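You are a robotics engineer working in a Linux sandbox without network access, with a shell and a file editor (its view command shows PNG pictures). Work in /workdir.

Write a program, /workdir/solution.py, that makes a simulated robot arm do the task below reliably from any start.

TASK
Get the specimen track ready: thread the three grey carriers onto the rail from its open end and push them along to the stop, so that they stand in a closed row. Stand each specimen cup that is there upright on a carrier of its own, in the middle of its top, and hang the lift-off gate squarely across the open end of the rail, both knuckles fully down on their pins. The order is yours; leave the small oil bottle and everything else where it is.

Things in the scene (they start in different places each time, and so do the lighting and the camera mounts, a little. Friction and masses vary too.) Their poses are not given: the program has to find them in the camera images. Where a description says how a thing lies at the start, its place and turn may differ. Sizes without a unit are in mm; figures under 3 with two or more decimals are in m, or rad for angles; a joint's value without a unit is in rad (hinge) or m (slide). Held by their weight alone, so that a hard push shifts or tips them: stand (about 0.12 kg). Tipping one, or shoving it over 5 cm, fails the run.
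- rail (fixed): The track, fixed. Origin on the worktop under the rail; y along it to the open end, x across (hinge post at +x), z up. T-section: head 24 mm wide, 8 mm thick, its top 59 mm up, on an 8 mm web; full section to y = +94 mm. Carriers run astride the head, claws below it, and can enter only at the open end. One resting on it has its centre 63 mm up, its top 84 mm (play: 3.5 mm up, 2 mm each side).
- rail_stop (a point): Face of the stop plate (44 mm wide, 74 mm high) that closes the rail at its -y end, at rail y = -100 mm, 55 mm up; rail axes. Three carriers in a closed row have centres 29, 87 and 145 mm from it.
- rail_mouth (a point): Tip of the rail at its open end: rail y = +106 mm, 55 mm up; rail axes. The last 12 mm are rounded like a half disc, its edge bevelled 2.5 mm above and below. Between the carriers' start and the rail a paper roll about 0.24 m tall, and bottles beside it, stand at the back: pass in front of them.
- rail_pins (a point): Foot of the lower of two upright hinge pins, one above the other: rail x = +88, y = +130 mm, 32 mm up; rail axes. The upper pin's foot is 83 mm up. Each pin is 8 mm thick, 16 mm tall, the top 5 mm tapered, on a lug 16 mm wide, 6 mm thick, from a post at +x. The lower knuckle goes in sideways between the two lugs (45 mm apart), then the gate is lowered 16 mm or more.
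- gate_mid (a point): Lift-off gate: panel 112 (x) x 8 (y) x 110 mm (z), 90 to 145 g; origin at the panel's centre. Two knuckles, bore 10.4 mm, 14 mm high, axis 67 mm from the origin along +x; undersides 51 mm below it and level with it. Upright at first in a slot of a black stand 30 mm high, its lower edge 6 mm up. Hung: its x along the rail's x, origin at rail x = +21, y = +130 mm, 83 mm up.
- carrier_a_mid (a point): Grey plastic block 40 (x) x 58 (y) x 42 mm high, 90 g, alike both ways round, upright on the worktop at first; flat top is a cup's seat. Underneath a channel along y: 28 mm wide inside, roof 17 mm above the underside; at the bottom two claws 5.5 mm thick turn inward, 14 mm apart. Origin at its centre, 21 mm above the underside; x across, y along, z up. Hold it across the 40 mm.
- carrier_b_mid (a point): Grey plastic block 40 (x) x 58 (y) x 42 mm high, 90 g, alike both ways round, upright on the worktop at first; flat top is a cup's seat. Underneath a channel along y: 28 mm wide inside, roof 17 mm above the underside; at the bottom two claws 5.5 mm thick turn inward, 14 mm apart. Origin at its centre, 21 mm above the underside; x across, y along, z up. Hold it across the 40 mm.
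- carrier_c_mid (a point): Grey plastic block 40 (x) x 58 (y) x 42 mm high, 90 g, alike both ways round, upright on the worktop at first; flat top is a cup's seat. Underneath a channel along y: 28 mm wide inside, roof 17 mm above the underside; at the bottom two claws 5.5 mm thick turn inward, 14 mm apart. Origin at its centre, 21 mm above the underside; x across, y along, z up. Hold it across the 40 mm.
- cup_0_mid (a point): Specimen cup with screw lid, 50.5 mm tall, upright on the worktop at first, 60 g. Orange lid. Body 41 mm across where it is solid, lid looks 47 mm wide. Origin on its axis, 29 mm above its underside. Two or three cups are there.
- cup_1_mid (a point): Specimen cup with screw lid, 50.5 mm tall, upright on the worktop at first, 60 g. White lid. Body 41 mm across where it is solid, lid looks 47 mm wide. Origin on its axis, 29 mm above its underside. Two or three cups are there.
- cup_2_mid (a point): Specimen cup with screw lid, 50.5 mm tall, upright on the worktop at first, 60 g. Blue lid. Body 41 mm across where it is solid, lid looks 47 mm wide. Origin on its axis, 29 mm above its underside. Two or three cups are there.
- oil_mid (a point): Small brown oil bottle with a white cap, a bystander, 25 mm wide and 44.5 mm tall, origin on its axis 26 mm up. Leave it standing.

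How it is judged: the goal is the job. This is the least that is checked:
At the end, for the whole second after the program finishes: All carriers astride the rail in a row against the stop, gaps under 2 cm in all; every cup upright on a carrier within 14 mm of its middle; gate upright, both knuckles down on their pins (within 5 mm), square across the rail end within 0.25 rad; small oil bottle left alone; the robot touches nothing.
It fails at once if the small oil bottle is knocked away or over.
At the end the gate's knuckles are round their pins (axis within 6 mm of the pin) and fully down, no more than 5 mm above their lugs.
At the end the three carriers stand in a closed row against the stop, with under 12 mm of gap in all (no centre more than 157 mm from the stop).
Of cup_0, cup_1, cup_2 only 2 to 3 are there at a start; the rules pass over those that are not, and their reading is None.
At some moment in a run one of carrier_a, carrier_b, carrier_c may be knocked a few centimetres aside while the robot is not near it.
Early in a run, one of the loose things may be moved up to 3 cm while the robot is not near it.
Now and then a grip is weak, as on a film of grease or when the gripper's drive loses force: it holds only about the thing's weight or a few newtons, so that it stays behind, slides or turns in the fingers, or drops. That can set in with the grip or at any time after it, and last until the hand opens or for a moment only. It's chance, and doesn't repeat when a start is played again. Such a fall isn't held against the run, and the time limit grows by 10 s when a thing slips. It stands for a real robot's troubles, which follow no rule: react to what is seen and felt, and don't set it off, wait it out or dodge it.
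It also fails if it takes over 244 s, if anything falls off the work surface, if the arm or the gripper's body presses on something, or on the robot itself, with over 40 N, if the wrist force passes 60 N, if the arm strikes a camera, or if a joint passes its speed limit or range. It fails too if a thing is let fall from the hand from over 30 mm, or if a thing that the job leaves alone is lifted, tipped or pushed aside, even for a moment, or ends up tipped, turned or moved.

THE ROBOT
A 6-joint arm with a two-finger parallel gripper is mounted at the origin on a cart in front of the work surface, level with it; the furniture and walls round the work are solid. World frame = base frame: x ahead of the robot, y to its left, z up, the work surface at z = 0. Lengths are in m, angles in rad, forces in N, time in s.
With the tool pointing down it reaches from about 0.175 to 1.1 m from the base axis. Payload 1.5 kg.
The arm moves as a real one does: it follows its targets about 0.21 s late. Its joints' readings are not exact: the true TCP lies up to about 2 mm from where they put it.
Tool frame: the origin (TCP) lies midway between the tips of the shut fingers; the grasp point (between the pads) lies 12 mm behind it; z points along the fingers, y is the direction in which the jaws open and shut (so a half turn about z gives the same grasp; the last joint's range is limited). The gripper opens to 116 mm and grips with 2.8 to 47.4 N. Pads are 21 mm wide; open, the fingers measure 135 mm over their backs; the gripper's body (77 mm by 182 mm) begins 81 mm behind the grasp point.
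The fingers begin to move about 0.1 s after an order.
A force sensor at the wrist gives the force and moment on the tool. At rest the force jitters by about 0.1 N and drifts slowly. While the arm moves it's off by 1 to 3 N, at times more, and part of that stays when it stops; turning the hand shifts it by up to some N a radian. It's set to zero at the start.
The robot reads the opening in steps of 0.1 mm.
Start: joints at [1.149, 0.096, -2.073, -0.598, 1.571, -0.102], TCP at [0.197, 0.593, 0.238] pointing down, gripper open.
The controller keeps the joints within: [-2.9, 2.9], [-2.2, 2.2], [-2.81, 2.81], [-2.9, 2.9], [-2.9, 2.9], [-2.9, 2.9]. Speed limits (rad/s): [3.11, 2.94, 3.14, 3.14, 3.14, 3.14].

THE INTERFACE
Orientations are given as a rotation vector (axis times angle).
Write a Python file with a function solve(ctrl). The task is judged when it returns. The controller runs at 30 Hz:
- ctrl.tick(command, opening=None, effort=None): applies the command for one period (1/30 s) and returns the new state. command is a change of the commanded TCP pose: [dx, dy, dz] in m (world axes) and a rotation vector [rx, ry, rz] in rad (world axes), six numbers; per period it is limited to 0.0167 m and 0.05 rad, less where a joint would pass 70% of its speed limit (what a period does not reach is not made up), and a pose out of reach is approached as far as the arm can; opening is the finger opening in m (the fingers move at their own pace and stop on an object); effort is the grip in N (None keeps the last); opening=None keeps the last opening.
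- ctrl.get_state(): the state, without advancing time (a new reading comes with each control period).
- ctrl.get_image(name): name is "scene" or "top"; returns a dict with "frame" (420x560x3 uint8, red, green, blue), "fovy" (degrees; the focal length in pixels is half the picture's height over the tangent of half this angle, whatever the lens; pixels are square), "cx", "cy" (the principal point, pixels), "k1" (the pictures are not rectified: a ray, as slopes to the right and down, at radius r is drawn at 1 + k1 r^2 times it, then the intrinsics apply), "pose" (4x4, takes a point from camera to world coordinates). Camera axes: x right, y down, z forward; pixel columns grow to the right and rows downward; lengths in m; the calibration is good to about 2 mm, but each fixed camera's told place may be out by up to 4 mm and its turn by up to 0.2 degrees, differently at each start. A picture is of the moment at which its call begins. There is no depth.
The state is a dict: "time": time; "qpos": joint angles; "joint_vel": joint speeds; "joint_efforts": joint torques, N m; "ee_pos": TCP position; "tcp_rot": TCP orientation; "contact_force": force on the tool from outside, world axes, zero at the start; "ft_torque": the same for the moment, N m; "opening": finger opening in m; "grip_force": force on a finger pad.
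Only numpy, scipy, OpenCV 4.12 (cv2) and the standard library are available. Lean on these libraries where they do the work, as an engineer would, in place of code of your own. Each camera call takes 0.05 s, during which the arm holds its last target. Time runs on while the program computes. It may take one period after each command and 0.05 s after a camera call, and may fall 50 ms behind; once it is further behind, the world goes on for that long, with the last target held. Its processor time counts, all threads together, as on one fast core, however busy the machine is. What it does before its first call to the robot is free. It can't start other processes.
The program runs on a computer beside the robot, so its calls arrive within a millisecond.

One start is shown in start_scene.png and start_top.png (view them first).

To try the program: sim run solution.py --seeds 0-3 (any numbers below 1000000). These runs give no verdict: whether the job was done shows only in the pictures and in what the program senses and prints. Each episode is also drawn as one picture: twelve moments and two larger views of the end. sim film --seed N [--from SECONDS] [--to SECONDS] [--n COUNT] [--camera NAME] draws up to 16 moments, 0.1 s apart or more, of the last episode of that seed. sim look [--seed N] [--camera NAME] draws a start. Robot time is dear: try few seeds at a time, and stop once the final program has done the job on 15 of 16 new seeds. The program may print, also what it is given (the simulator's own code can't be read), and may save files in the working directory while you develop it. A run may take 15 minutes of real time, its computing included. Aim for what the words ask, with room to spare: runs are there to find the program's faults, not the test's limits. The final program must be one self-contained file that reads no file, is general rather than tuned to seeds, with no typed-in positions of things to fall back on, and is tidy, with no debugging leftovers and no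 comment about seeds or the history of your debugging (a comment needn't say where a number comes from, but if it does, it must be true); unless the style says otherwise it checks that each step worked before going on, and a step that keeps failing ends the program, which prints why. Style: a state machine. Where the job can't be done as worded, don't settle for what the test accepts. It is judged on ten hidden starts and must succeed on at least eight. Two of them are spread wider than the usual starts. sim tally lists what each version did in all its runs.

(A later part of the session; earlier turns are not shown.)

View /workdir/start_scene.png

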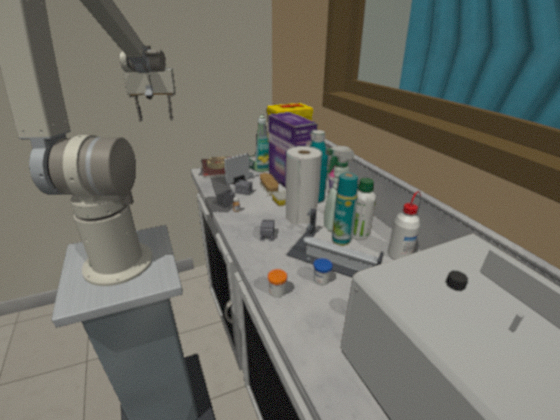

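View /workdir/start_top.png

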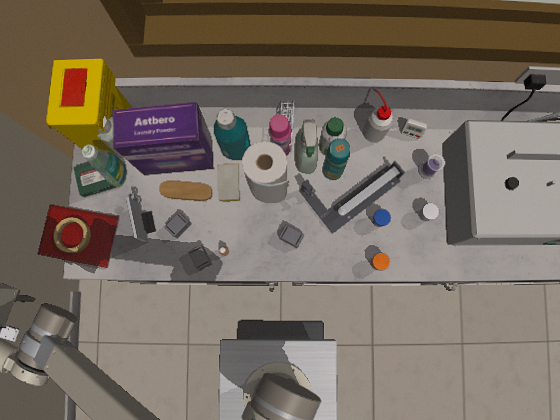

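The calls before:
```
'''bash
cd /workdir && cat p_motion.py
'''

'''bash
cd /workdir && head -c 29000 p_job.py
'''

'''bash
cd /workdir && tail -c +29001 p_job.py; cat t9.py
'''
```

```text


# ---------------------------------------------------------------- poses and clearance
# A pose is [x, y, z, heading, lean] of the TCP.  The jaws shut across the heading, and a positive
# lean tips the gripper's body back against it.  Hand coordinates: x ahead, y across, z up the fingers.
FINGER_HALF, FINGER_THICK, PAD_DEPTH = 0.0105, 0.0095, 0.012
SHOULDER_Z, ARM_OFFSET, WRIST_LINK, TOOL_LENGTH, LEAST_FOLD = 0.287, 0.064, 0.1685, 0.241, 0.172


def hand_axes(poses):
    poses = np.asarray(poses)
    return Rotation.from_euler("ZY", poses[..., 3:] * [1, -1]).as_matrix()


def pose_at(frame, local, turn=0.0, lean=0.0):
    return np.array([*frame.world(local), frame.yaw + turn, lean])


def grasp_pose(frame, local, turn=0.0, lean=0.0):
    """The pose that puts the middle of the pads at a point of a frame."""
    pose = pose_at(frame, local, turn, lean)
    pose[:3] -= PAD_DEPTH * hand_axes(pose)[:, 2]
    return pose


def raised(pose, dz):
    return pose + [0, 0, dz, 0, 0]


def box_points(xs, ys, zs):
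    return np.array(list(itertools.product(xs, ys, zs)))


def finger_points(opening):
    jaws = [side * (opening / 2 + d) for side in (-1, 1) for d in (0, FINGER_THICK + 0.001)]
    return np.vstack([box_points([-FINGER_HALF, 0, FINGER_HALF], jaws, [0]),
                      box_points([-FINGER_HALF, FINGER_HALF], jaws[1::2], [0.02, 0.045, 0.07])])


def hand_points(opening):
    """Points on the outside of the fingers, their slides, the body and the camera on its back."""
    return np.vstack([finger_points(opening),
                      box_points([-0.016, 0.016], np.linspace(-0.068, 0.068, 7), [0.093]),
                      box_points([-0.022, 0.022], np.linspace(-0.091, 0.091, 13), [0.1]),
                      box_points([-0.022, 0, 0.022], [-0.091, 0.091], [0.1, 0.125, 0.15, 0.175, 0.2]),
                      box_points([-0.022, 0.022], [-0.06, -0.03, 0, 0.03, 0.06], [0.15, 0.2]),
                      box_points([-0.057, -0.04], [-0.016, 0.016], [0.093, 0.13])])


def reachable(poses):
    """Whether the elbow need not fold past its stop, and the last joint stays within its range."""
    up = hand_axes(poses)[..., 2]
    wrist = poses[:, :3] + TOOL_LENGTH * up
    swing = np.arctan2(wrist[:, 1], wrist[:, 0]) - np.arcsin(np.minimum(ARM_OFFSET / np.hypot(*wrist[:, :2].T), 1))
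    normal = np.column_stack([-np.sin(swing), np.cos(swing), 0 * swing])
    link = np.cross(normal, up)
    link *= WRIST_LINK / np.linalg.norm(link, axis=1, keepdims=True)
    fold = np.linalg.norm(wrist - link - ARM_OFFSET * normal - [0, 0, SHOULDER_Z], axis=1)
    return (fold > LEAST_FOLD) & (abs(poses[:, 3] - swing) < 2.7)


def gaps(poses, shape, prisms):
    """The distance of a shape (points in hand coordinates) from each prism, for each pose."""
    poses = np.atleast_2d(poses)
    points = poses[:, None, :3] + shape @ hand_axes(poses).transpose(0, 2, 1)
    result = np.full((len(poses), len(prisms)), 0.05)
    for k, prism in enumerate(prisms):
        size = np.array([prism.half_x, prism.half_y])
        near = np.hypot(*np.maximum(abs(prism.frame.local(poses[:, :3])[:, :2]) - size, 0).T) < prism.radius + 0.2
        if near.any():
            local = prism.frame.local(points[near])
            dx, dy = abs(local[..., 0]) - size[0], abs(local[..., 1]) - size[1]
            side = np.hypot(np.maximum(dx, 0), np.maximum(dy, 0)) + np.minimum(np.maximum(dx, dy), 0) - prism.radius
            result[near, k] = np.maximum(side, local[..., 2] - prism.top).min(axis=1)
    return result


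def clearance(poses, shape, prisms):
    poses = np.atleast_2d(poses)
    return gaps(poses, shape, prisms).min(initial=0.05) if reachable(poses).all() else -1.0


def between(a, b):
    """Poses along the straight move from a to b."""
    span = np.linalg.norm(b[:3] - a[:3]) + 0.1 * abs(b[3] - a[3]) + 0.2 * abs(b[4] - a[4])
    return np.linspace(a, b, int(span / 0.015) + 2)


def travel_time(a, b, speed=0.42):
    """The duration of a smooth move within the limits of speed, turn rate and acceleration."""
    distance, turn = np.linalg.norm(b[:3] - a[:3]), np.linalg.norm(b[3:] - a[3:])
    return max(1.5 * distance / speed, 1.5 * turn / 1.4, math.sqrt(6 * distance / 1.6), math.sqrt(6 * turn / 8))


def detour(a, b, height, least_x, fits, free):
    """Waypoints round the obstacles at one height: the shortest way on a lattice, then straightened."""
    xs = np.arange(least_x, max(a[0], b[0], 0.5) + 0.03, 0.018)
    ys = np.arange(min(a[1], b[1]) - 0.09, max(a[1], b[1]) + 0.09, 0.018)
    low, high = sorted([a[3:], b[3:]], key=lambda turn: turn[0])
    spare = np.outer([0.3, 0.6, 0.9, 1.2], [1, 0])
    turns = np.vstack([low - spare[::-1], np.linspace(low, high, int(math.dist(low, high) / 0.3) + 2), high + spare])
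    cells = np.argwhere(np.ones((len(xs), len(ys), len(turns))))
    nodes = np.column_stack([xs[cells[:, 0]], ys[cells[:, 1]], np.full(len(cells), height), turns[cells[:, 2]]])
    keep = fits(nodes)
    cells, nodes = cells[keep], nodes[keep]

    def distance(p, q):
        return np.linalg.norm((p - q) * [1, 1, 1, 0.08, 0.08], axis=-1) + 1e-4

    def entries(end):
        return [i for i in np.argsort(distance(nodes, end))[:12] if free(end, nodes[i])]

    sources, sinks = entries(a), entries(b)
    if not (sources and sinks):
        return None
    i, j = spatial.KDTree(cells).query_pairs(1.5, output_type="ndarray").T
    graph = sparse.csr_matrix((distance(nodes[i], nodes[j]), (i, j)), shape=(len(nodes), len(nodes)))
    cost, before, _ = dijkstra(graph, False, sinks, return_predecessors=True, min_only=True)
    node = min(sources, key=lambda k: cost[k])
    if np.isinf(cost[node]):
        return None
    chain = [a]
    while node >= 0:
        chain.append(nodes[node])
        node = before[node]
    chain.append(b)
    route, k = [], 0
    while k < len(chain) - 1:
        k = next((m for m in range(len(chain) - 1, k + 1, -1) if free(chain[k], chain[m])), k + 1)
        route.append(chain[k])
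    return route


def plan_route(start, goal, shape, prisms, height, margin, least_x=None):
    """Waypoints up to a height, across and down, or None.  With least_x the way across may wind, beyond that x."""
    need = np.minimum(margin, gaps([start, goal], shape, prisms).min(axis=0) - 0.002)

    def fits(poses):
        return reachable(poses) & (gaps(poses, shape, prisms) >= need).all(axis=1)

    def free(p, q):
        return fits(between(p, q)[1:]).all()

    a, b = (raised(p, max(height - p[2], 0)) for p in (start, goal))
    if not (free(start, a) and free(goal, b)):
        return None
    across = [b] if free(a, b) else least_x and detour(a, b, height, least_x, fits, free)
    return across and [a, *across, goal]


# ---------------------------------------------------------------- the arm
PERIOD = 1 / 30


class Setback(Exception):
    """A step did not work."""


class Arm:
    """Smooth and force-guarded motion, with a watch on the grip."""

    def __init__(self, ctrl):
        self.ctrl = ctrl
        self.state = ctrl.get_state()
        ahead = Rotation.from_rotvec(self.state["tcp_rot"]).apply([1, 0, 0])
        self.target = np.array([*self.state["ee_pos"], math.atan2(ahead[1], ahead[0]), 0.0])
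        self.turn = Rotation.from_rotvec(self.state["tcp_rot"])
        self.opening, self.effort = self.state["opening"], 20.0
        self.held_width, self.wants_firm = None, False
        self.forces = deque([self.force], maxlen=8)

    @property
    def position(self):
        return np.array(self.state["ee_pos"])

    @property
    def pose(self):
        return np.array([*self.position, *self.target[3:]])

    @property
    def force(self):
        return np.array(self.state["contact_force"])

    @property
    def firm(self):
        return self.state["grip_force"] > 0.93 * self.effort

    def step(self, pose):
        turn = Rotation.from_matrix(hand_axes(pose) * [1, -1, -1])
        shift = pose[:3] - self.target[:3]
        shift *= min(1.0, 0.016 / (np.linalg.norm(shift) + 1e-12))
        command = np.concatenate([shift, (turn * self.turn.inv()).as_rotvec()])
        self.state = self.ctrl.tick(command, self.opening, self.effort)
        self.target, self.turn = np.array([*(self.target[:3] + shift), *pose[3:]]), turn
        self.forces.append(self.force)
        if self.held_width and self.state["opening"] < 0.6 * self.held_width:
            self.held_width = None
            raise Setback("it slipped out of the fingers")
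        if self.held_width and self.wants_firm and not self.firm:
            self.wants_firm = False
            raise Setback(f"the grip weakened to {self.state['grip_force']:.1f} N")

    def wait(self, seconds):
        for _ in range(round(seconds / PERIOD)):
            self.step(self.target)

    def settle(self):
        """Wait for the arm to catch up with its target; returns the force on the tool at rest."""
        self.wait(0.5)
        return np.median(self.forces, axis=0)

    def move(self, goal, speed=0.42):
        """A smooth straight move; backs off from anything it runs into."""
        start = self.target.copy()
        self.forces.extend([self.force] * self.forces.maxlen)
        count = math.ceil(travel_time(start, goal, speed) / PERIOD - 1e-3)
        for t in np.arange(1, count + 1) / max(count, 1):
            self.step(start + (goal - start) * t * t * (3 - 2 * t))
            jolt = self.force - self.forces[0]
            if np.linalg.norm(jolt) > 12 and np.linalg.norm(self.force) > np.linalg.norm(self.forces[0]) + 8:
                self.step(self.pose + [*(0.006 * jolt / np.linalg.norm(jolt)), 0, 0])
                self.wait(0.4)
                raise Setback("the hand ran into something")

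    def creep(self, goal, speed, limit, give=0.0, then=None, zero=None):
        """Creep straight to a goal until the force against the motion passes a limit.

        Side forces are yielded to by give (m/s per N); then = (distance, speed) changes the speed on the way.
        Returns where the arm was stopped, or None if it reached the goal.
        """
        distance = math.dist(goal[:3], self.target[:3])
        if distance < 0.0005:
            return None
        ahead = (goal[:3] - self.target[:3]) / distance
        change, later_speed = then or (math.inf, speed)
        zero = np.median(self.forces, axis=0) if zero is None else zero
        while True:
            left, lead = (goal[:3] - self.position) @ ahead, (self.target[:3] - self.position) @ ahead
            load = self.force - zero
            against = -load @ ahead
            side = load + against * ahead
            pace = min(later_speed if distance - left > change else speed, 0.003 + 3 * max(left - lead, 0))
            if against > limit or np.linalg.norm(side) > 25 or lead > 0.02:
                touch = self.position
                self.step(self.pose - [*(0.001 * ahead), 0, 0])
                self.wait(0.2)
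                return touch
            if left < 0.0003 or (left < 0.002 and lead > left + 0.001):
                self.step(self.target + [*((left - lead) * ahead), 0, 0])
                return None
            drift = np.zeros(3)
            if give:
                pace *= np.clip(1.2 - against / (0.7 * limit) - np.linalg.norm(side) / 25, 0.2, 1)
                if np.linalg.norm(side) > 2.5:
                    drift = give * side * [1, 1, 0.6]
            self.step(self.target + [*((pace * ahead + drift) * PERIOD), 0, 0])

    def fingers(self, opening, effort=None):
        """Move the fingers and wait until they stand still; returns their opening."""
        self.held_width = None
        self.opening, self.effort = opening, effort or self.effort
        self.wait(0.2)
        widths = deque(maxlen=4)
        for _ in range(75):
            self.step(self.target)
            widths.append(self.state["opening"])
            if len(widths) == 4 and np.ptp(widths) < 0.00025:
                break
        return widths[-1]

    def grip(self, width, effort):
        found = self.fingers(0.0, effort)
        if abs(found - width) > 0.003:
            raise Setback(f"the fingers shut to {found * 1000:.1f} mm, not {width * 1000:.0f} mm")
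        self.held_width, self.wants_firm = found, True
```

```text


# ---------------------------------------------------------------- the job
SLOTS = np.array([-0.071, -0.013, 0.045])       # rail y of the carriers in a closed row
SEAT_Z = CARRIER_LIFT + CARRIER_H
THREAD_Z = CARRIER_LIFT + 0.0013                # a carrier's underside, within its play on the rail
THREAD_FROM, THREAD_TO = 0.145, 0.094           # rail y of its centre: before the tip, and safely astride
MAKE_WAY = 0.02                                 # a carrier pushed this far leaves room for the next
CUP_GRIP_Z, CUP_WIDTH, CUP_OPENING = 0.033, 0.041, 0.058
GATE_GRIP_X = 0.004                             # the knuckles put the gate's balance point a little off centre
GATE_CARRY_Z = 0.099                            # height of its centre: clear of the stand
GATE_ENTRY_Z = GATE_Z + 0.022                   # the lower knuckle passes between the pin and the upper lug
GATE_LUG_GAP = 0.0075                           # from the hung panel's edge to the end of the upper lug
CARRIER_GRIP, CUP_GRIP, GATE_GRIP = 35.0, 20.0, 35.0
EMPTY_HEIGHTS = (0.075, 0.11, 0.16, 0.22, 0.28)
TRIES = 5


@dataclass
class Grasp:
    """How a carrier is held: pads at height z and this far behind its centre, the hand leaning back."""
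    z: float
    behind: float
    lean: float
    width: float = CARRIER_W

    def pose(self, frame, y=0.0, underside=0.0, flip=False):
        """The pose with the carrier's centre at y of a frame; flipped, the hand comes from the other end."""
        turn = wrap((-math.pi / 2 if self.width == CARRIER_W else 0.0) + math.pi * flip)
        local = [-self.behind * math.cos(turn), y - self.behind * math.sin(turn), underside + self.z]
        pose = grasp_pose(frame, local, turn, self.lean)
        pose[3] = wrap(pose[3])
        return pose


@dataclass
class Load:
    """The thing in the hand: its underside in hand coordinates, and the opening that frees it."""
    kind: str
    points: np.ndarray
    opening: float

    @classmethod
    def taken(cls, kind, pose, frame, xs, ys, z, opening):
        return cls(kind, (frame.world(box_points(xs, ys, [z])) - pose[:3]) @ hand_axes(pose), opening)

    def hang(self, pose):
        """How far it hangs below the TCP."""
        return -(self.points @ hand_axes(pose).T)[:, 2].min()


def gate_pose(frame, x, y, z):
    """The pose that holds the gate's centre at a point of a frame."""
    return grasp_pose(frame, [x + GATE_GRIP_X, y, z])


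class Job:
    """The state machine.  Each state does one step, checks it and returns the next state.

    survey -> gauge_rail -> choose, and from there, each time after a new look:
        pick_carrier -> thread or move_to_open;  push_row;  pick_cup -> place_cup;
        pick_gate -> hang_gate -> press_gate;  square_gate;  unhang_gate -> regrip_gate;  finish.
    A setback leads to recover, and on to set_down, regrip_gate or a new look.
    """

    def __init__(self, ctrl):
        self.ctrl, self.arm = ctrl, Arm(ctrl)
        self.shift = np.zeros(3)                # correction of the top camera's place, found by touch
        self.rail = self.gate = self.oil = self.front = None
        self.clutter, self.loose, self.threaded, self.cups, self.seated = [], [], [], {}, {}
        self.cup_colours = set()
        self.grasp = self.load = self.swing = None
        self.mounted = 0                        # carriers put on the rail
        self.gauged = self.push_due = self.row_closed = self.gate_hung = self.gate_down = False
        self.setbacks = Counter()

    def run(self):
        state = self.survey
        while state:
            try:
                state = state()
            except Setback as setback:
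                name = state.__name__
                self.setbacks[name] += 1
                self.say(f"{name}: {setback}")
                if self.setbacks[name] >= TRIES:
                    self.say(f"giving up: {name} has failed {TRIES} times")
                    return
                state = self.survey if state == self.survey else self.recover

    def say(self, text):
        print(f"{self.arm.state['time']:6.1f} s  {text}")

    # ------------------------------------------------------------ what is where
    def view(self, camera="top"):
        return View([self.ctrl.get_image(camera) for _ in range(2)], self.shift * (camera == "top"))

    def rail_xy(self, frame):
        return self.rail.local([frame.x, frame.y, 0])[:2]

    def rail_frame(self, x, y):
        return Frame(*self.rail.world([x, y, 0])[:2], self.rail.yaw)

    def on_rail(self, frame, half_width):
        x, y = self.rail_xy(frame)
        return abs(x) < half_width and RAIL_STOP < y < RAIL_TIP + 0.005

    def slot_error(self, frame):
        """The offset of a thing from the middle of the nearest place in the row."""
        x, y = self.rail_xy(frame)
        return np.array([x, y - SLOTS[abs(SLOTS - y).argmin()]])

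    def see(self):
        """Update all that can move from a new picture."""
        view = self.view()
        carriers = [(carrier, view.rescale(carrier, CARRIER_H, SEAT_Z))
                    for carrier in find_carriers(view, 0.68 if self.setbacks["choose"] else 0.76)
                    if carrier.x > self.front]
        self.threaded = [lifted for _, lifted in carriers if self.on_rail(lifted, 0.02)]
        self.loose = [carrier for carrier, lifted in carriers if not (self.row_closed or self.on_rail(lifted, 0.02))]
        del self.loose[3:]
        self.seated = {colour: cup for colour, cup in find_cups(view, self.rail, SEAT_Z + CUP_H).items()
                       if self.on_rail(cup, 0.02)} if self.cup_colours - set(self.cups) else {}
        self.cups = {colour: cup for colour, cup in find_cups(view, self.rail).items() if colour not in self.seated}
        self.cup_colours |= set(self.cups)
        self.oil = find_oil(view) or self.oil
        if self.gate_hung:
            self.swing = gate_swing(view, self.rail)
        else:
            self.gate = find_gate(view, self.rail) or self.gate

    def prisms(self, without=None, carrying=False):
        """Everything in the way.  The oil bottle counts as tall for a load, so that none passes close over it."""
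        def rail_part(x, y, half_x, half_y, top):
            return Prism(self.rail_frame(x, y), half_x, half_y, 0, top)

        found = self.clutter + [
            rail_part(0, 0.003, RAIL_HALF, 0.103, RAIL_TOP), rail_part(0, RAIL_STOP - 0.004, 0.022, 0.004, 0.074),
            rail_part(0, 0.022, 0.03, 0.125, 0.006), rail_part(0.06, GATE_Y, 0.06, 0.016, 0.006),
            rail_part(0.102, GATE_Y, 0.022, 0.009, 0.1), Prism(self.gate, STAND_HALF, STAND_HALF, 0, 0.03)]
        found += [Prism(f, CARRIER_W / 2, CARRIER_L / 2, 0, CARRIER_H) for f in self.loose if f is not without]
        found += [Prism(f, 0, 0, CUP_R, CUP_H) for f in self.cups.values() if f is not without]
        found += [Prism(f, 0, 0, CUP_R, SEAT_Z + CUP_H) for f in self.seated.values() if f is not without]
        if self.mounted:
            end = 0.125 if self.push_due else SLOTS[2] + CARRIER_L / 2
            found.append(rail_part(0, (RAIL_STOP + end) / 2, CARRIER_W / 2, (end - RAIL_STOP) / 2, SEAT_Z))
        if self.oil:
            found.append(Prism(self.oil, 0, 0, OIL_R + (0.01 if carrying else 0.002), 0.11 if carrying else OIL_H))
        if self.gate_hung:
            found.append(rail_part(GATE_X, GATE_Y, GATE_W / 2, 0.008, GATE_Z + GATE_H / 2))
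        elif not (self.load and self.load.kind == "gate"):
            found.append(Prism(self.gate, GATE_W / 2, 0.006, 0.002, GATE_TOP))
        return found

    # ------------------------------------------------------------ motions shared by the states
    def travel(self, goal, shape, prisms, ways, speed):
        for margin, (height, least_x) in itertools.product((0.012, 0.005), ways):
            route = plan_route(self.arm.target, goal, shape, prisms, height, margin, least_x)
            if route:
                for pose in route:
                    if np.linalg.norm(pose - self.arm.target) > 1e-4:
                        self.arm.move(pose, speed)
                        self.arm.wait(0.07)
                return
        raise Setback("found no free way")

    def reach(self, goal, opening):
        """Bring the empty hand to a pose."""
        shape = np.vstack([hand_points(opening), finger_points(self.arm.opening)])
        ways = [(height, None) for height in EMPTY_HEIGHTS] + [(height, 0.25) for height in EMPTY_HEIGHTS[2:]]
        self.arm.opening = opening
        self.travel(goal, shape, self.prisms(), ways, 0.42)

    def carry(self, goal, lifts):
        """Bring the hand and its load to a pose, over the worktop and as low as the way allows."""
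        shape = np.vstack([hand_points(self.arm.held_width), self.load.points])
        ways = [(self.load.hang(self.arm.target) + lift, self.front + 0.055) for lift in lifts]
        self.travel(goal, shape, self.prisms(carrying=True), ways, 0.28)

    def look(self, side):
        """Draw the arm back to one side, clear of the worktop, and take stock."""
        self.reach(np.array([self.front - 0.055, 0.23 * side, 0.17, 0.0, 0.0]), self.arm.opening)
        self.arm.wait(0.15)
        self.see()

    def lower_round(self, pose, top, opening):
        """Lower the open fingers round a thing, slowly as their tips pass its top."""
        tips = pose[2] - FINGER_HALF * abs(math.sin(pose[4]))
        above = raised(pose, top + 0.007 - tips)
        self.reach(above, opening)
        self.arm.settle()
        if self.arm.creep(pose, 0.014, 4.0, then=(0.011, 0.04)) is not None:
            raise Setback("the fingers came down on something")

    def release(self, opening, rise):
        self.load = None
        self.arm.fingers(opening)
        self.arm.move(raised(self.arm.pose, rise))
        self.arm.wait(0.1)

    def free_spot(self):
        """The nearest pose at which the load stands on the bare worktop, with room to open the fingers."""
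        here = self.arm.pose
        here[2] = self.load.hang(here)
        steps = np.arange(-0.15, 0.151, 0.015)
        poses = here + np.pad(grid(steps, steps, 0), ((0, 0), (0, 2)))
        shape = np.vstack([hand_points(self.load.opening), self.load.points])
        room = gaps(poses, shape, self.prisms(carrying=True))
        overhang = gaps(poses, self.load.points - [0, 0, 0.03], self.prisms())
        room = np.minimum(np.minimum(room, overhang).min(axis=1), poses[:, 0] - self.front - 0.02)
        merit = np.minimum(room, 0.005) + reachable(poses) - 0.01 * np.linalg.norm(poses - here, axis=1)
        return poses[merit.argmax()]

    def stand_load(self, pose):
        """Lower the load until it stands where it would at that pose."""
        self.arm.wants_firm = False
        if math.dist(pose[:2], self.arm.target[:2]) > 0.008:
            self.carry(raised(pose, max(self.arm.target[2] - pose[2], 0.016)), (0.016, 0.058, 0.125))
        self.arm.wait(0.2)
        self.arm.creep(np.array([*self.arm.target[:2], pose[2] - 0.003, *pose[3:]]), 0.016, 3.0)

    # ------------------------------------------------------------ states
    def survey(self):
        view = self.view()
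        self.rail = find_rail(view)
        self.gate = self.rail and find_gate(view, self.rail)
        if not self.gate:
            self.arm.move(self.arm.target + [-0.02, -0.05, 0.02, 0, 0])
            raise Setback("the rail or the gate is not to be seen")
        self.clutter, self.front = find_clutter(view, self.rail), find_front(view)
        self.see()
        return self.gauge_rail

    def gauge_rail(self):
        """Touch the rail's side and tip with the shut fingers, to correct the camera."""
        z, gap, beside = 0.053, 0.012, RAIL_HALF + FINGER_HALF
        places = itertools.product((-1, 1), (0.075, 0.04, 0.0, -0.04, -0.07))
        side, y = max(places, key=lambda p: min(0.011, clearance(
            pose_at(self.rail, [p[0] * (beside + gap), p[1], z]), hand_points(0.0), self.prisms())))
        for axis, sign, local in ((0, side, [side * beside, y, z]), (1, 1, [0, RAIL_TIP + FINGER_THICK, z])):
            outward = sign * gap * np.eye(3)[axis]
            start = pose_at(self.rail, local + outward)
            self.reach(start, 0.0)
            self.arm.settle()
            touch = self.arm.creep(pose_at(self.rail, local - outward), 0.007, 1.5)
            if touch is None or math.dist(touch, start[:3]) < 0.0015:
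                raise Setback("the rail is not where the camera shows it")
            error = self.rail.axes[:, axis] * (self.rail.local(touch) - local)[axis]
            self.say(f"rail {'xy'[axis]} corrected by {error @ self.rail.axes[:, axis] * 1000:.1f} mm")
            self.shift += error
            for frame in (self.rail, self.gate, *(prism.frame for prism in self.clutter)):
                frame.x, frame.y = frame.xy + error[:2]
            self.arm.move(pose_at(self.rail, local + 0.7 * outward))
        self.gauged = True
        return self.choose

    def choose(self):
        """Look at the scene and decide what is to be done next."""
        side = -1 if self.row_closed and (self.cups or self.gate_hung) else 1
        for side in (side, -side):
            self.look(side)
            missing = sorted(self.cup_colours - set(self.cups) - set(self.seated))
            if not self.gauged:
                return self.gauge_rail
            if self.push_due:
                return self.push_row
            if self.loose:
                return self.pick_carrier
            if not self.row_closed:
                trouble = "a carrier is missing from the rail, and none is seen standing upright"
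            elif any(abs(self.slot_error(carrier)[1]) > 0.008 for carrier in self.threaded):
                return self.push_row
            elif self.cups or self.askew():
                return self.pick_cup
            elif missing:
                trouble = f"no upright cup is seen with the lid {' or '.join(missing)}"
            elif not self.gate_hung:
                return self.pick_gate
            elif self.swing is None:
                trouble = "the gate is not seen on its pins"
            elif not self.gate_down:
                return self.unhang_gate
            elif abs(self.swing) > 0.1:
                return self.square_gate
            else:
                return self.finish
        if not self.row_closed and not self.setbacks["push_row"]:
            self.mounted = 3
            return self.push_row
        raise Setback(trouble)

    def threading_room(self, grasp):
        """To which rail y a carrier so held can be threaded, and the hand's least room until it is astride."""
        end = SLOTS[min(self.mounted, 2)] + (0.007 if grasp.width == CARRIER_W else 0.025)
        ys = np.arange(THREAD_FROM, end, -0.003)
        poses = grasp.pose(self.rail, 0, THREAD_Z) + np.outer(ys, [*self.rail.axes[:, 1], 0, 0])
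        room = np.where(reachable(poses), gaps(poses, hand_points(grasp.width + 0.014), self.clutter).min(axis=1), -1)
        needed = ys > THREAD_TO - 0.001
        blocked = np.flatnonzero(~needed & (room < 0.007))
        return ys[blocked[0] - 1] if len(blocked) else ys[-1], room[needed].min()

    def carrier_grasps(self):
        """Every way to grip a loose carrier, as (merit, carrier, grasp, pose, opening, fit for threading).

        A carrier is held across its width.  Only if the hand has no room for that is it held end to end.
        """
        leans = (0, 0.1, 0.2, 0.3, 0.45, 0.6)
        grasps = [Grasp(*g) for g in itertools.product((0.029, 0.037), (0.0, 0.007, 0.013), leans)]
        grasps += [Grasp(0.035, 0.0, lean, CARRIER_L) for lean in (0, 0.3)]
        depths, rooms = np.transpose([self.threading_room(grasp) for grasp in grasps])
        widths = np.array([grasp.width for grasp in grasps])
        fit = (rooms > 0.002) & (widths == CARRIER_W)
        if not fit.any():
            fit = rooms > 0.002
        mouth = self.rail.world([0, THREAD_FROM, 0])[:2]
        for carrier, spare, flip in itertools.product(self.loose, (0.022, 0.013), (False, True)):
            prisms = self.prisms(carrier)
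            for k, grasp in enumerate(grasps):
                pose = grasp.pose(carrier, flip=flip)
                room = clearance([pose, raised(pose, 0.04)], hand_points(grasp.width + spare), prisms)
                ready = bool(fit[k] and room > 0.003)
                merit = (min(room, 0.009) - 0.005 * grasp.lean - 0.15 * grasp.behind - 0.15 * grasp.z + 0.2 * spare
                         - 0.1 * grasp.width - 0.0003 * abs(pose[3] + 0.5) - 0.02 * math.dist(carrier.xy, mouth))
                if ready:
                    merit += 1 + 0.6 * min(rooms[k], 0.009) - 0.05 * max(depths[k], 0.075)
                if room > 0:
                    yield merit, carrier, grasp, pose, grasp.width + spare, ready

    def pick_carrier(self):
        options = list(self.carrier_grasps())
        if not options:
            raise Setback("there is no room for the hand at any carrier")
        _, carrier, self.grasp, pose, opening, ready = max(options, key=lambda option: option[0])
        self.say(f"picking up a carrier {self.grasp} {opening} {ready} {self.threading_room(self.grasp)}")
        self.lower_round(pose, CARRIER_H, opening)
        self.arm.grip(self.grasp.width, CARRIER_GRIP)
        self.loose.remove(carrier)
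        self.load = Load.taken("carrier", pose, carrier, np.linspace(-0.02, 0.02, 4), np.linspace(-0.029, 0.029, 5),
                               0, opening)
        return self.thread if ready else self.move_to_open

    def move_to_open(self):
        """Stand a carrier that cannot be threaded as it is held where the hand has room all round it."""
        here = self.arm.pose
        here[2] = self.load.hang(here)
        spots = grid(self.front + np.arange(0.08, 0.17, 0.02), self.rail.y + np.arange(0.15, 0.55, 0.02), here[2])
        ahead = 0.0 if self.grasp.width == CARRIER_W else -math.pi / 2
        poses = np.array([[*spot, ahead, here[4]] for spot in spots])
        shape = np.vstack([hand_points(0.08), self.load.points])
        room = gaps(poses, shape, self.prisms(carrying=True)).min(axis=1)
        pose = poses[(np.minimum(room, 0.04) + reachable(poses) - 0.02 * abs(poses[:, 1] - here[1])).argmax()]
        self.setbacks["move_to_open"] += 1
        self.stand_load(pose)
        self.release(self.load.opening, 0.05)
        if self.setbacks["move_to_open"] >= TRIES:
            raise Setback("no grip on a carrier leaves the hand room at the rail")
        return self.choose

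    def thread(self):
        """Feed the carrier over the rail's tip, yielding sideways, and let go of it on the rail."""
        start = self.grasp.pose(self.rail, THREAD_FROM, THREAD_Z)
        along = np.array([*self.rail.axes[:, 1], 0, 0])

        def carrier_y():
            return THREAD_FROM + (self.arm.pose - start) @ along

        depth, _ = self.threading_room(self.grasp)
        self.carry(start, (0.016, 0.058, 0.125))
        self.arm.settle()
        self.arm.wants_firm = False
        self.mounted, self.push_due = self.mounted + 1, True
        self.arm.creep(start + (depth - THREAD_FROM) * along, 0.014, 12.0, give=0.0005, then=(0.03, 0.035))
        reached = carrier_y()
        if reached > THREAD_TO + 0.004:
            self.arm.creep(self.arm.target + (THREAD_FROM - reached) * along, 0.02, 15.0, give=0.0005)
            self.mounted, self.push_due = self.mounted - 1, False
            raise Setback(f"the carrier stuck at rail y = {reached * 1000:.0f} mm")
        self.say(f"carrier threaded to rail y = {reached * 1000:.0f} mm")
        self.push_due = self.mounted >= 3 or reached > MAKE_WAY or not self.arm.firm
        self.release(self.grasp.width + 0.014, 0.04)
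        return self.push_row if self.push_due else self.choose

    def push_row(self):
        """Push the carriers along with the shut fingers: out of the next one's way, or all against the stop."""
        def behind(y):
            return pose_at(self.rail, [0, y + CARRIER_L / 2 + FINGER_THICK, RAIL_TOP + 0.007])

        start = 0.07 if self.gate_hung else 0.135
        self.reach(behind(start), 0.0)
        self.arm.settle()
        if self.mounted < 3:
            touch = self.arm.creep(behind(MAKE_WAY), 0.028, 7.0)
        else:
            touch = self.arm.creep(behind(SLOTS[2] - 0.008), 0.028, 7.0, then=(start - SLOTS[2] - 0.011, 0.006))
        self.arm.move(self.arm.pose + [*(0.01 * self.rail.axes[:, 1]), 0, 0])
        self.push_due = self.row_closed = False
        if touch is None:
            if self.mounted >= 3:
                self.mounted = 2
                raise Setback("there are fewer than three carriers on the rail")
            return self.choose
        spare = (touch - behind(SLOTS[2])[:3]) @ self.rail.axes[:, 1]
        if abs(spare) > 0.003:
            self.push_due = True
            raise Setback(f"the row stuck {spare * 1000:.0f} mm from its place")
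        self.say(f"row closed, its end {spare * 1000:+.1f} mm from its place")
        self.mounted, self.row_closed = 3, True
        return self.choose

    def askew(self):
        """The cups that stand on a carrier, but not in its middle."""
        return {colour: cup for colour, cup in self.seated.items() if np.linalg.norm(self.slot_error(cup)) > 0.008}

    def pick_cup(self):
        cups = self.askew() or self.cups
        base = SEAT_Z if self.askew() else 0.0

        def options():
            for (colour, cup), opening in itertools.product(cups.items(), (0.07, CUP_OPENING)):
                for heading in np.radians(np.arange(-165, 76, 15)):
                    pose = grasp_pose(Frame(cup.x, cup.y), [0, 0, base + CUP_GRIP_Z], heading)
                    room = clearance(pose, hand_points(opening), self.prisms(cup))
                    if room > 0:
                        yield min(room, 0.016) + 0.3 * opening - 0.001 * abs(heading + 0.8), colour, pose, opening

        _, colour, pose, opening = max(options(), key=lambda option: option[0], default=[None] * 4)
        if colour is None:
            raise Setback("there is no room for the hand at any cup")
        self.say(f"picking up the {colour} cup")
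        self.lower_round(pose, base + CUP_H, opening)
        self.arm.grip(CUP_WIDTH, CUP_GRIP)
        rim = np.linspace(-0.018, 0.018, 4)
        self.load = Load.taken(colour, pose, (self.seated if base else self.cups).pop(colour), rim, rim, base, opening)
        self.arm.wants_firm = not base
        self.arm.move(raised(pose, 0.016))
        self.arm.wait(0.15)
        return self.place_cup

    def place_cup(self):
        """Lower the cup onto the free carrier nearest the stop until it stands."""
        slot = next(y for y in SLOTS if all(abs(self.rail_xy(cup)[1] - y) > 0.035 for cup in self.seated.values()))
        poses = np.array([grasp_pose(self.rail, [0, slot, SEAT_Z + CUP_GRIP_Z], turn)
                          for turn in np.radians(np.arange(-180, 1, 7.5))])
        room = gaps(poses, hand_points(CUP_OPENING), self.prisms()).min(axis=1)
        merit = np.minimum(room, 0.012) + reachable(poses) - 0.001 * abs(poses[:, 3] - self.arm.target[3])
        pose = poses[merit.argmax()]
        above = raised(pose, 0.018)
        self.arm.wants_firm = False
        self.carry(above, (SEAT_Z + 0.018, SEAT_Z + CUP_H + 0.018))
        self.arm.settle()
        touch = self.arm.creep(raised(pose, -0.004), 0.013, 2.5)
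        self.say(f"touch {None if touch is None else touch - pose[:3]} room {room[merit.argmax()]}")
        self.seated[self.load.kind] = Frame(*pose[:2])
        self.release(CUP_OPENING, 0.045)
        return self.choose

    def grip_gate(self):
        self.arm.grip(GATE_T, GATE_GRIP)
        xs = np.linspace(-GATE_W / 2, KNUCKLE_X + 0.01, 12) - GATE_GRIP_X
        self.load = Load("gate", box_points(xs, [-0.005, 0.005], [PAD_DEPTH - GATE_H / 2]), 0.03)

    def pick_gate(self):
        """Lift the gate out of its stand, and make sure that it is out before going anywhere."""
        gate = find_gate(self.view(), self.rail)
        if not gate:
            raise Setback("the gate is not to be seen in its stand")
        self.gate = gate
        pose, out = (gate_pose(gate, 0, 0, z) for z in (GATE_TOP - GATE_H / 2, GATE_CARRY_Z))
        self.say("picking up the gate")
        self.lower_round(pose, GATE_TOP, 0.036)
        empty = self.arm.settle()[2]
        self.grip_gate()
        before = self.view("scene")
        self.arm.move(raised(out, 0.005), 0.06)
        self.arm.move(out)
        weight = empty - self.arm.settle()[2]
        self.say(f"weight {weight}")
        if weight < 0.4:
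            raise Setback("the gate stayed behind in its stand")
        if not slot_uncovered(before, self.view("scene"), gate):
            if self.setbacks["pick_gate"] < 2:
                raise Setback("the gate does not look clear of its stand")
            self.arm.move(raised(out, 0.05), 0.1)
        return self.hang_gate

    def hang_gate(self):
        """Feel for the hinge post with the panel's edge, then lower the knuckles over the pins."""
        y = GATE_Y + (0.0, 0.002, -0.002)[self.setbacks["hang_gate"] % 3]
        self.carry(gate_pose(self.rail, -0.006, y, GATE_ENTRY_Z), (GATE_CARRY_Z - GATE_H / 2, 0.06, 0.125))
        free = self.arm.settle()
        touch = self.arm.creep(gate_pose(self.rail, GATE_X + 0.03, y, GATE_ENTRY_Z), 0.009, 1.5)
        if touch is None:
            raise Setback("the gate did not meet the hinge post")
        x = self.rail.local(touch)[0] - GATE_GRIP_X - GATE_LUG_GAP
        self.say(f"post x {x}")
        if x < GATE_X - 0.012 and not (self.setbacks["hang_gate"] or self.setbacks["press_gate"]):
            raise Setback("the gate met the hinge post too soon: it has shifted in the fingers")
        down = gate_pose(self.rail, x, y, GATE_Z)
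        self.arm.move(raised(down, GATE_ENTRY_Z - GATE_Z))
        self.arm.settle()
        touch = self.arm.creep(raised(down, -0.005), 0.007, 9.0, give=0.0005, zero=free)
        if touch is None or touch[2] > down[2] + 0.004:
            raise Setback("the knuckles did not come to rest on their lugs")
        if self.arm.creep(self.arm.target - [*(0.006 * self.rail.axes[:, 0]), 0, 0], 0.006, 3.0, zero=free) is None:
            raise Setback("the pins do not hold the gate against a pull")
        self.gate_hung, self.load = True, None
        self.arm.fingers(0.03)
        self.arm.move(gate_pose(self.rail, GATE_X, GATE_Y, GATE_Z + 0.095))
        return self.press_gate

    def feel_gate_top(self, x, above, force):
        """How far the hung gate's top edge is above its proper height at rail x, pressed with the shut fingers."""
        top = pose_at(self.rail, [x, GATE_Y, GATE_Z + GATE_H / 2])
        self.arm.opening = 0.0
        self.arm.move(raised(top, above))
        self.arm.settle()
        touch = self.arm.creep(raised(top, -0.014), 0.014, force, then=(above - 0.004, 0.007))
        self.arm.creep(raised(self.arm.target, 0.004), 0.012, 20.0)
        self.arm.move(raised(top, max(self.arm.target[2] - top[2], 0.012)))
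        return -math.inf if touch is None else touch[2] - top[2]

    def press_gate(self):
        """Press the gate home near its hinge.  On both pins and fully down, its top is level and at its height."""
        near = self.feel_gate_top(0.052, 0.02, 6.0)
        self.gate_down = -0.007 < near < 0.0015
        if not self.gate_down:
            raise Setback(f"the gate's top is {near * 1000:+.1f} mm from its height")
        droop = near - self.feel_gate_top(-0.005, 0.012, 2.0)
        self.gate_down = droop < 0.007
        if not self.gate_down:
            raise Setback("the gate hangs askew, on one pin only")
        self.say(f"gate hung: top {near * 1000:+.1f} mm from its height, {droop * 1000:.1f} mm lower at the free end")
        return self.choose

    def square_gate(self):
        """Shut the fingers lightly on the hung gate, which swings it square."""
        self.setbacks["square_gate"] += 1
        if self.setbacks["square_gate"] > 2:
            self.say("giving up: the gate does not look square after two corrections")
            return None
        pose = gate_pose(self.rail, 0.005, GATE_Y, GATE_Z + 0.045)
        self.lower_round(pose, GATE_Z + GATE_H / 2, min(0.035 + 0.18 * abs(self.swing), 0.11))
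        self.arm.fingers(GATE_T + 0.001, 5.0)
        self.release(0.03, 0.045)
        return self.choose

    def unhang_gate(self):
        """Take hold of a gate that does not sit on both pins, to hang it anew."""
        pose = gate_pose(self.rail, GATE_X - 0.006, GATE_Y, GATE_Z - 0.004)
        self.lower_round(pose, GATE_Z + GATE_H / 2 + 0.005, min(0.035 + 0.18 * abs(self.swing), 0.11))
        self.grip_gate()
        self.gate_hung = False
        return self.regrip_gate

    def recover(self):
        """After a setback: deal with what is held, or else lift the hand clear and look again."""
        self.arm.wan
```

```text
ts_firm = False
        if self.arm.held_width:
            return self.regrip_gate if self.load.kind == "gate" else self.set_down
        self.arm.wait(0.3)
        opening = self.arm.state["opening"]
        pinching = opening > self.arm.opening + 0.002
        self.release(min(opening + 0.012, 0.115) if pinching else self.arm.opening, max(0.13 - self.arm.pose[2], 0.05))
        return self.choose

    def set_down(self):
        """Stand the held carrier or cup on the worktop, to grip it afresh."""
        self.stand_load(self.free_spot())
        self.release(self.load.opening, 0.05)
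        return self.choose

    def regrip_gate(self):
        """Put the gate back in its stand if still above it; or stand it on its edge and take a new grip."""
        slot = gate_pose(self.gate, 0, 0, GATE_TOP - GATE_H / 2)
        if math.dist(self.arm.position[:2], slot[:2]) < 0.004:
            self.arm.wait(0.2)
            self.arm.creep(np.array([*self.arm.target[:2], *slot[2:]]), 0.02, 3.0)
            self.release(self.load.opening, 0.13 - self.arm.pose[2])
            return self.choose
        x, y, _ = self.rail.local(self.arm.position)
        if x > -0.005 and abs(y - GATE_Y) < 0.012:
            back = gate_pose(self.rail, -0.012, GATE_Y, GATE_ENTRY_Z)
            if not self.arm.firm and self.arm.position[2] < back[2] - 0.01:
                self.arm.fingers(GATE_T + 0.003)
                self.grip_gate()
            self.arm.wants_firm = False
            self.arm.creep(raised(self.arm.target, back[2] - self.arm.target[2]), 0.012, 15.0, give=0.0005)
            if self.arm.creep(back, 0.02, 6.0) is not None:
                raise Setback("the gate does not come away from the hinge post")
        pose = self.free_spot()
        self.stand_load(pose)
        self.arm.fingers(GATE_T + 0.004)
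        pose[:2] = self.arm.position[:2]
        self.arm.move(pose, 0.05)
        self.arm.settle()
        self.grip_gate()
        self.arm.move(raised(pose, 0.016))
        return self.hang_gate

    def finish(self):
        worst = max(np.linalg.norm(self.slot_error(cup)) for cup in self.seated.values())
        self.say(f"done: {len(self.seated)} cups within {worst * 1000:.1f} mm of the middle, "
                 f"gate {self.swing:+.2f} rad from square")
        return None


def solve(ctrl):
    Job(ctrl).run()
import solution as S
from solution import *
import pickle,sys,time
v=View(pickle.load(open('d/g3.pk','rb'))['top']);clutter=find_clutter(v,find_rail(v))
class C:
    def get_state(s): return dict(time=0,ee_pos=np.array([.197,.593,.238]),tcp_rot=np.array([2.546,1.839,0]),opening=.116,contact_force=np.zeros(3),grip_force=99)
def run(seed):
    g=np.random.default_rng(seed);U=g.uniform
    j=Job(C());j.clutter=list(clutter);j.front=.31;log=[];j.say=log.append
    pt=lambda f,r:gaps(np.array([f.x,f.y,0.001,0,0]),np.zeros((1,3)),P).min()>r
    while True:
        j.rail=Frame(U(.44,.575),U(-.33,-.21),U(.3,.8));P=clutter+[Prism(Frame(.655,-.07),.04,.03,0,.2)]
        if all(pt(j.rail_frame(x,y),.004) for x,y in [(.122,.13),(.12,.115),(.12,.145),(.03,.05),(.03,0),(-.03,-.1)]) and j.rail.world([-.03,.145,0])[0]>.32: break
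    j.gate=Frame(U(.35,.48),U(.3,.42),U(-.55,.55))
    def put(xr,yr,r):
        nonlocal P
        P=j.prisms()
        while True:
            f=Frame(U(*xr),U(*yr),U(0,3.14))
            if pt(f,r): return f
    for i in range(3): j.loose.append(put((.335,.5),(-.07,.37),.048))
    j.oil=put((.33,.45),(.06,.33),.035)
    for c in 'abc': f=put((.34,.61),(-.44,-.12),.036);j.cups[c]=Frame(f.x,f.y)
    a=j.arm;T=[0]
    def mv(p,speed=.42): T[0]+=travel_time(a.target,p,speed);a.target=np.array(p,float);a.state['ee_pos']=a.target[:3]
    def creep(goal,*x,**k): mv(goal)
    a.move=mv;a.creep=creep;a.wait=lambda s:0
    def fingers(o,e=None): a.opening=o;a.held_width=None
    def grip(w,e): a.opening=0;a.held_width=w
    a.fingers=fingers;a.grip=grip;j.see=lambda:0
    st='';t=time.time()
    try:
        j.look(1)
        while j.loose:
            st='pick';n=j.pick_carrier()
            if n==j.move_to_open:
                log.append('MOVE');st='move';pts=j.load.points;G=j.grasp;rel=j.release;box=[]
                j.release=lambda o,r:(box.append(a.target.copy()),rel(o,r));n();j.release=rel;p=box[0]
                c=p[:3]+hand_axes(p)@pts.mean(0);j.loose.append(Frame(c[0],c[1],p[3]+(math.pi/2 if G.width==CARRIER_W else 0)))
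            else:
                if j.grasp.width!=CARRIER_W: log.append('LENGTHWISE')
                st='thread'
                if n()==j.push_row: st='push';j.reach(pose_at(j.rail,[0,.173,.066]),0);mv(pose_at(j.rail,[0,.09,.066]));j.push_due=False
            st='look';j.look(1)
        j.row_closed=True
        while j.cups: j.look(-1);st='cup';j.pick_cup();st='place';j.place_cup()
        st='gate';j.look(1);p=gate_pose(j.gate,0,0,.061);j.lower_round(p,.116,.036);j.grip_gate();mv(raised(p,.038))
        st='carry gate';zs=[];a.move=lambda p,s=0:(zs.append(p[2]),mv(p))
        j.carry(gate_pose(j.rail,-.006,GATE_Y,GATE_ENTRY_Z),(.044,.06,.125));a.move=mv
        if max(zs)>.12: log.append('HIGH')
        j.load=None;j.gate_hung=True;mv(gate_pose(j.rail,GATE_X,GATE_Y,GATE_Z+.095));st='last';j.look(-1)
        res='ok'
    except Setback as e: res='FAIL %s %s'%(st,e)
    rooms=[float(l.split()[-1]) for l in log if l.startswith('touch')]
    print(seed,res,[l for l in log if l.isupper()],'rail %.2f %.2f %.2f'%(j.rail.x,j.rail.y,j.rail.yaw),'cuproom %.0f'%(min(rooms or [0])*1e3),'move %.0f cpu %.1f'%(T[0],time.time()-t),flush=True)
for s in range(int(sys.argv[1]),int(sys.argv[2])): run(s)
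```

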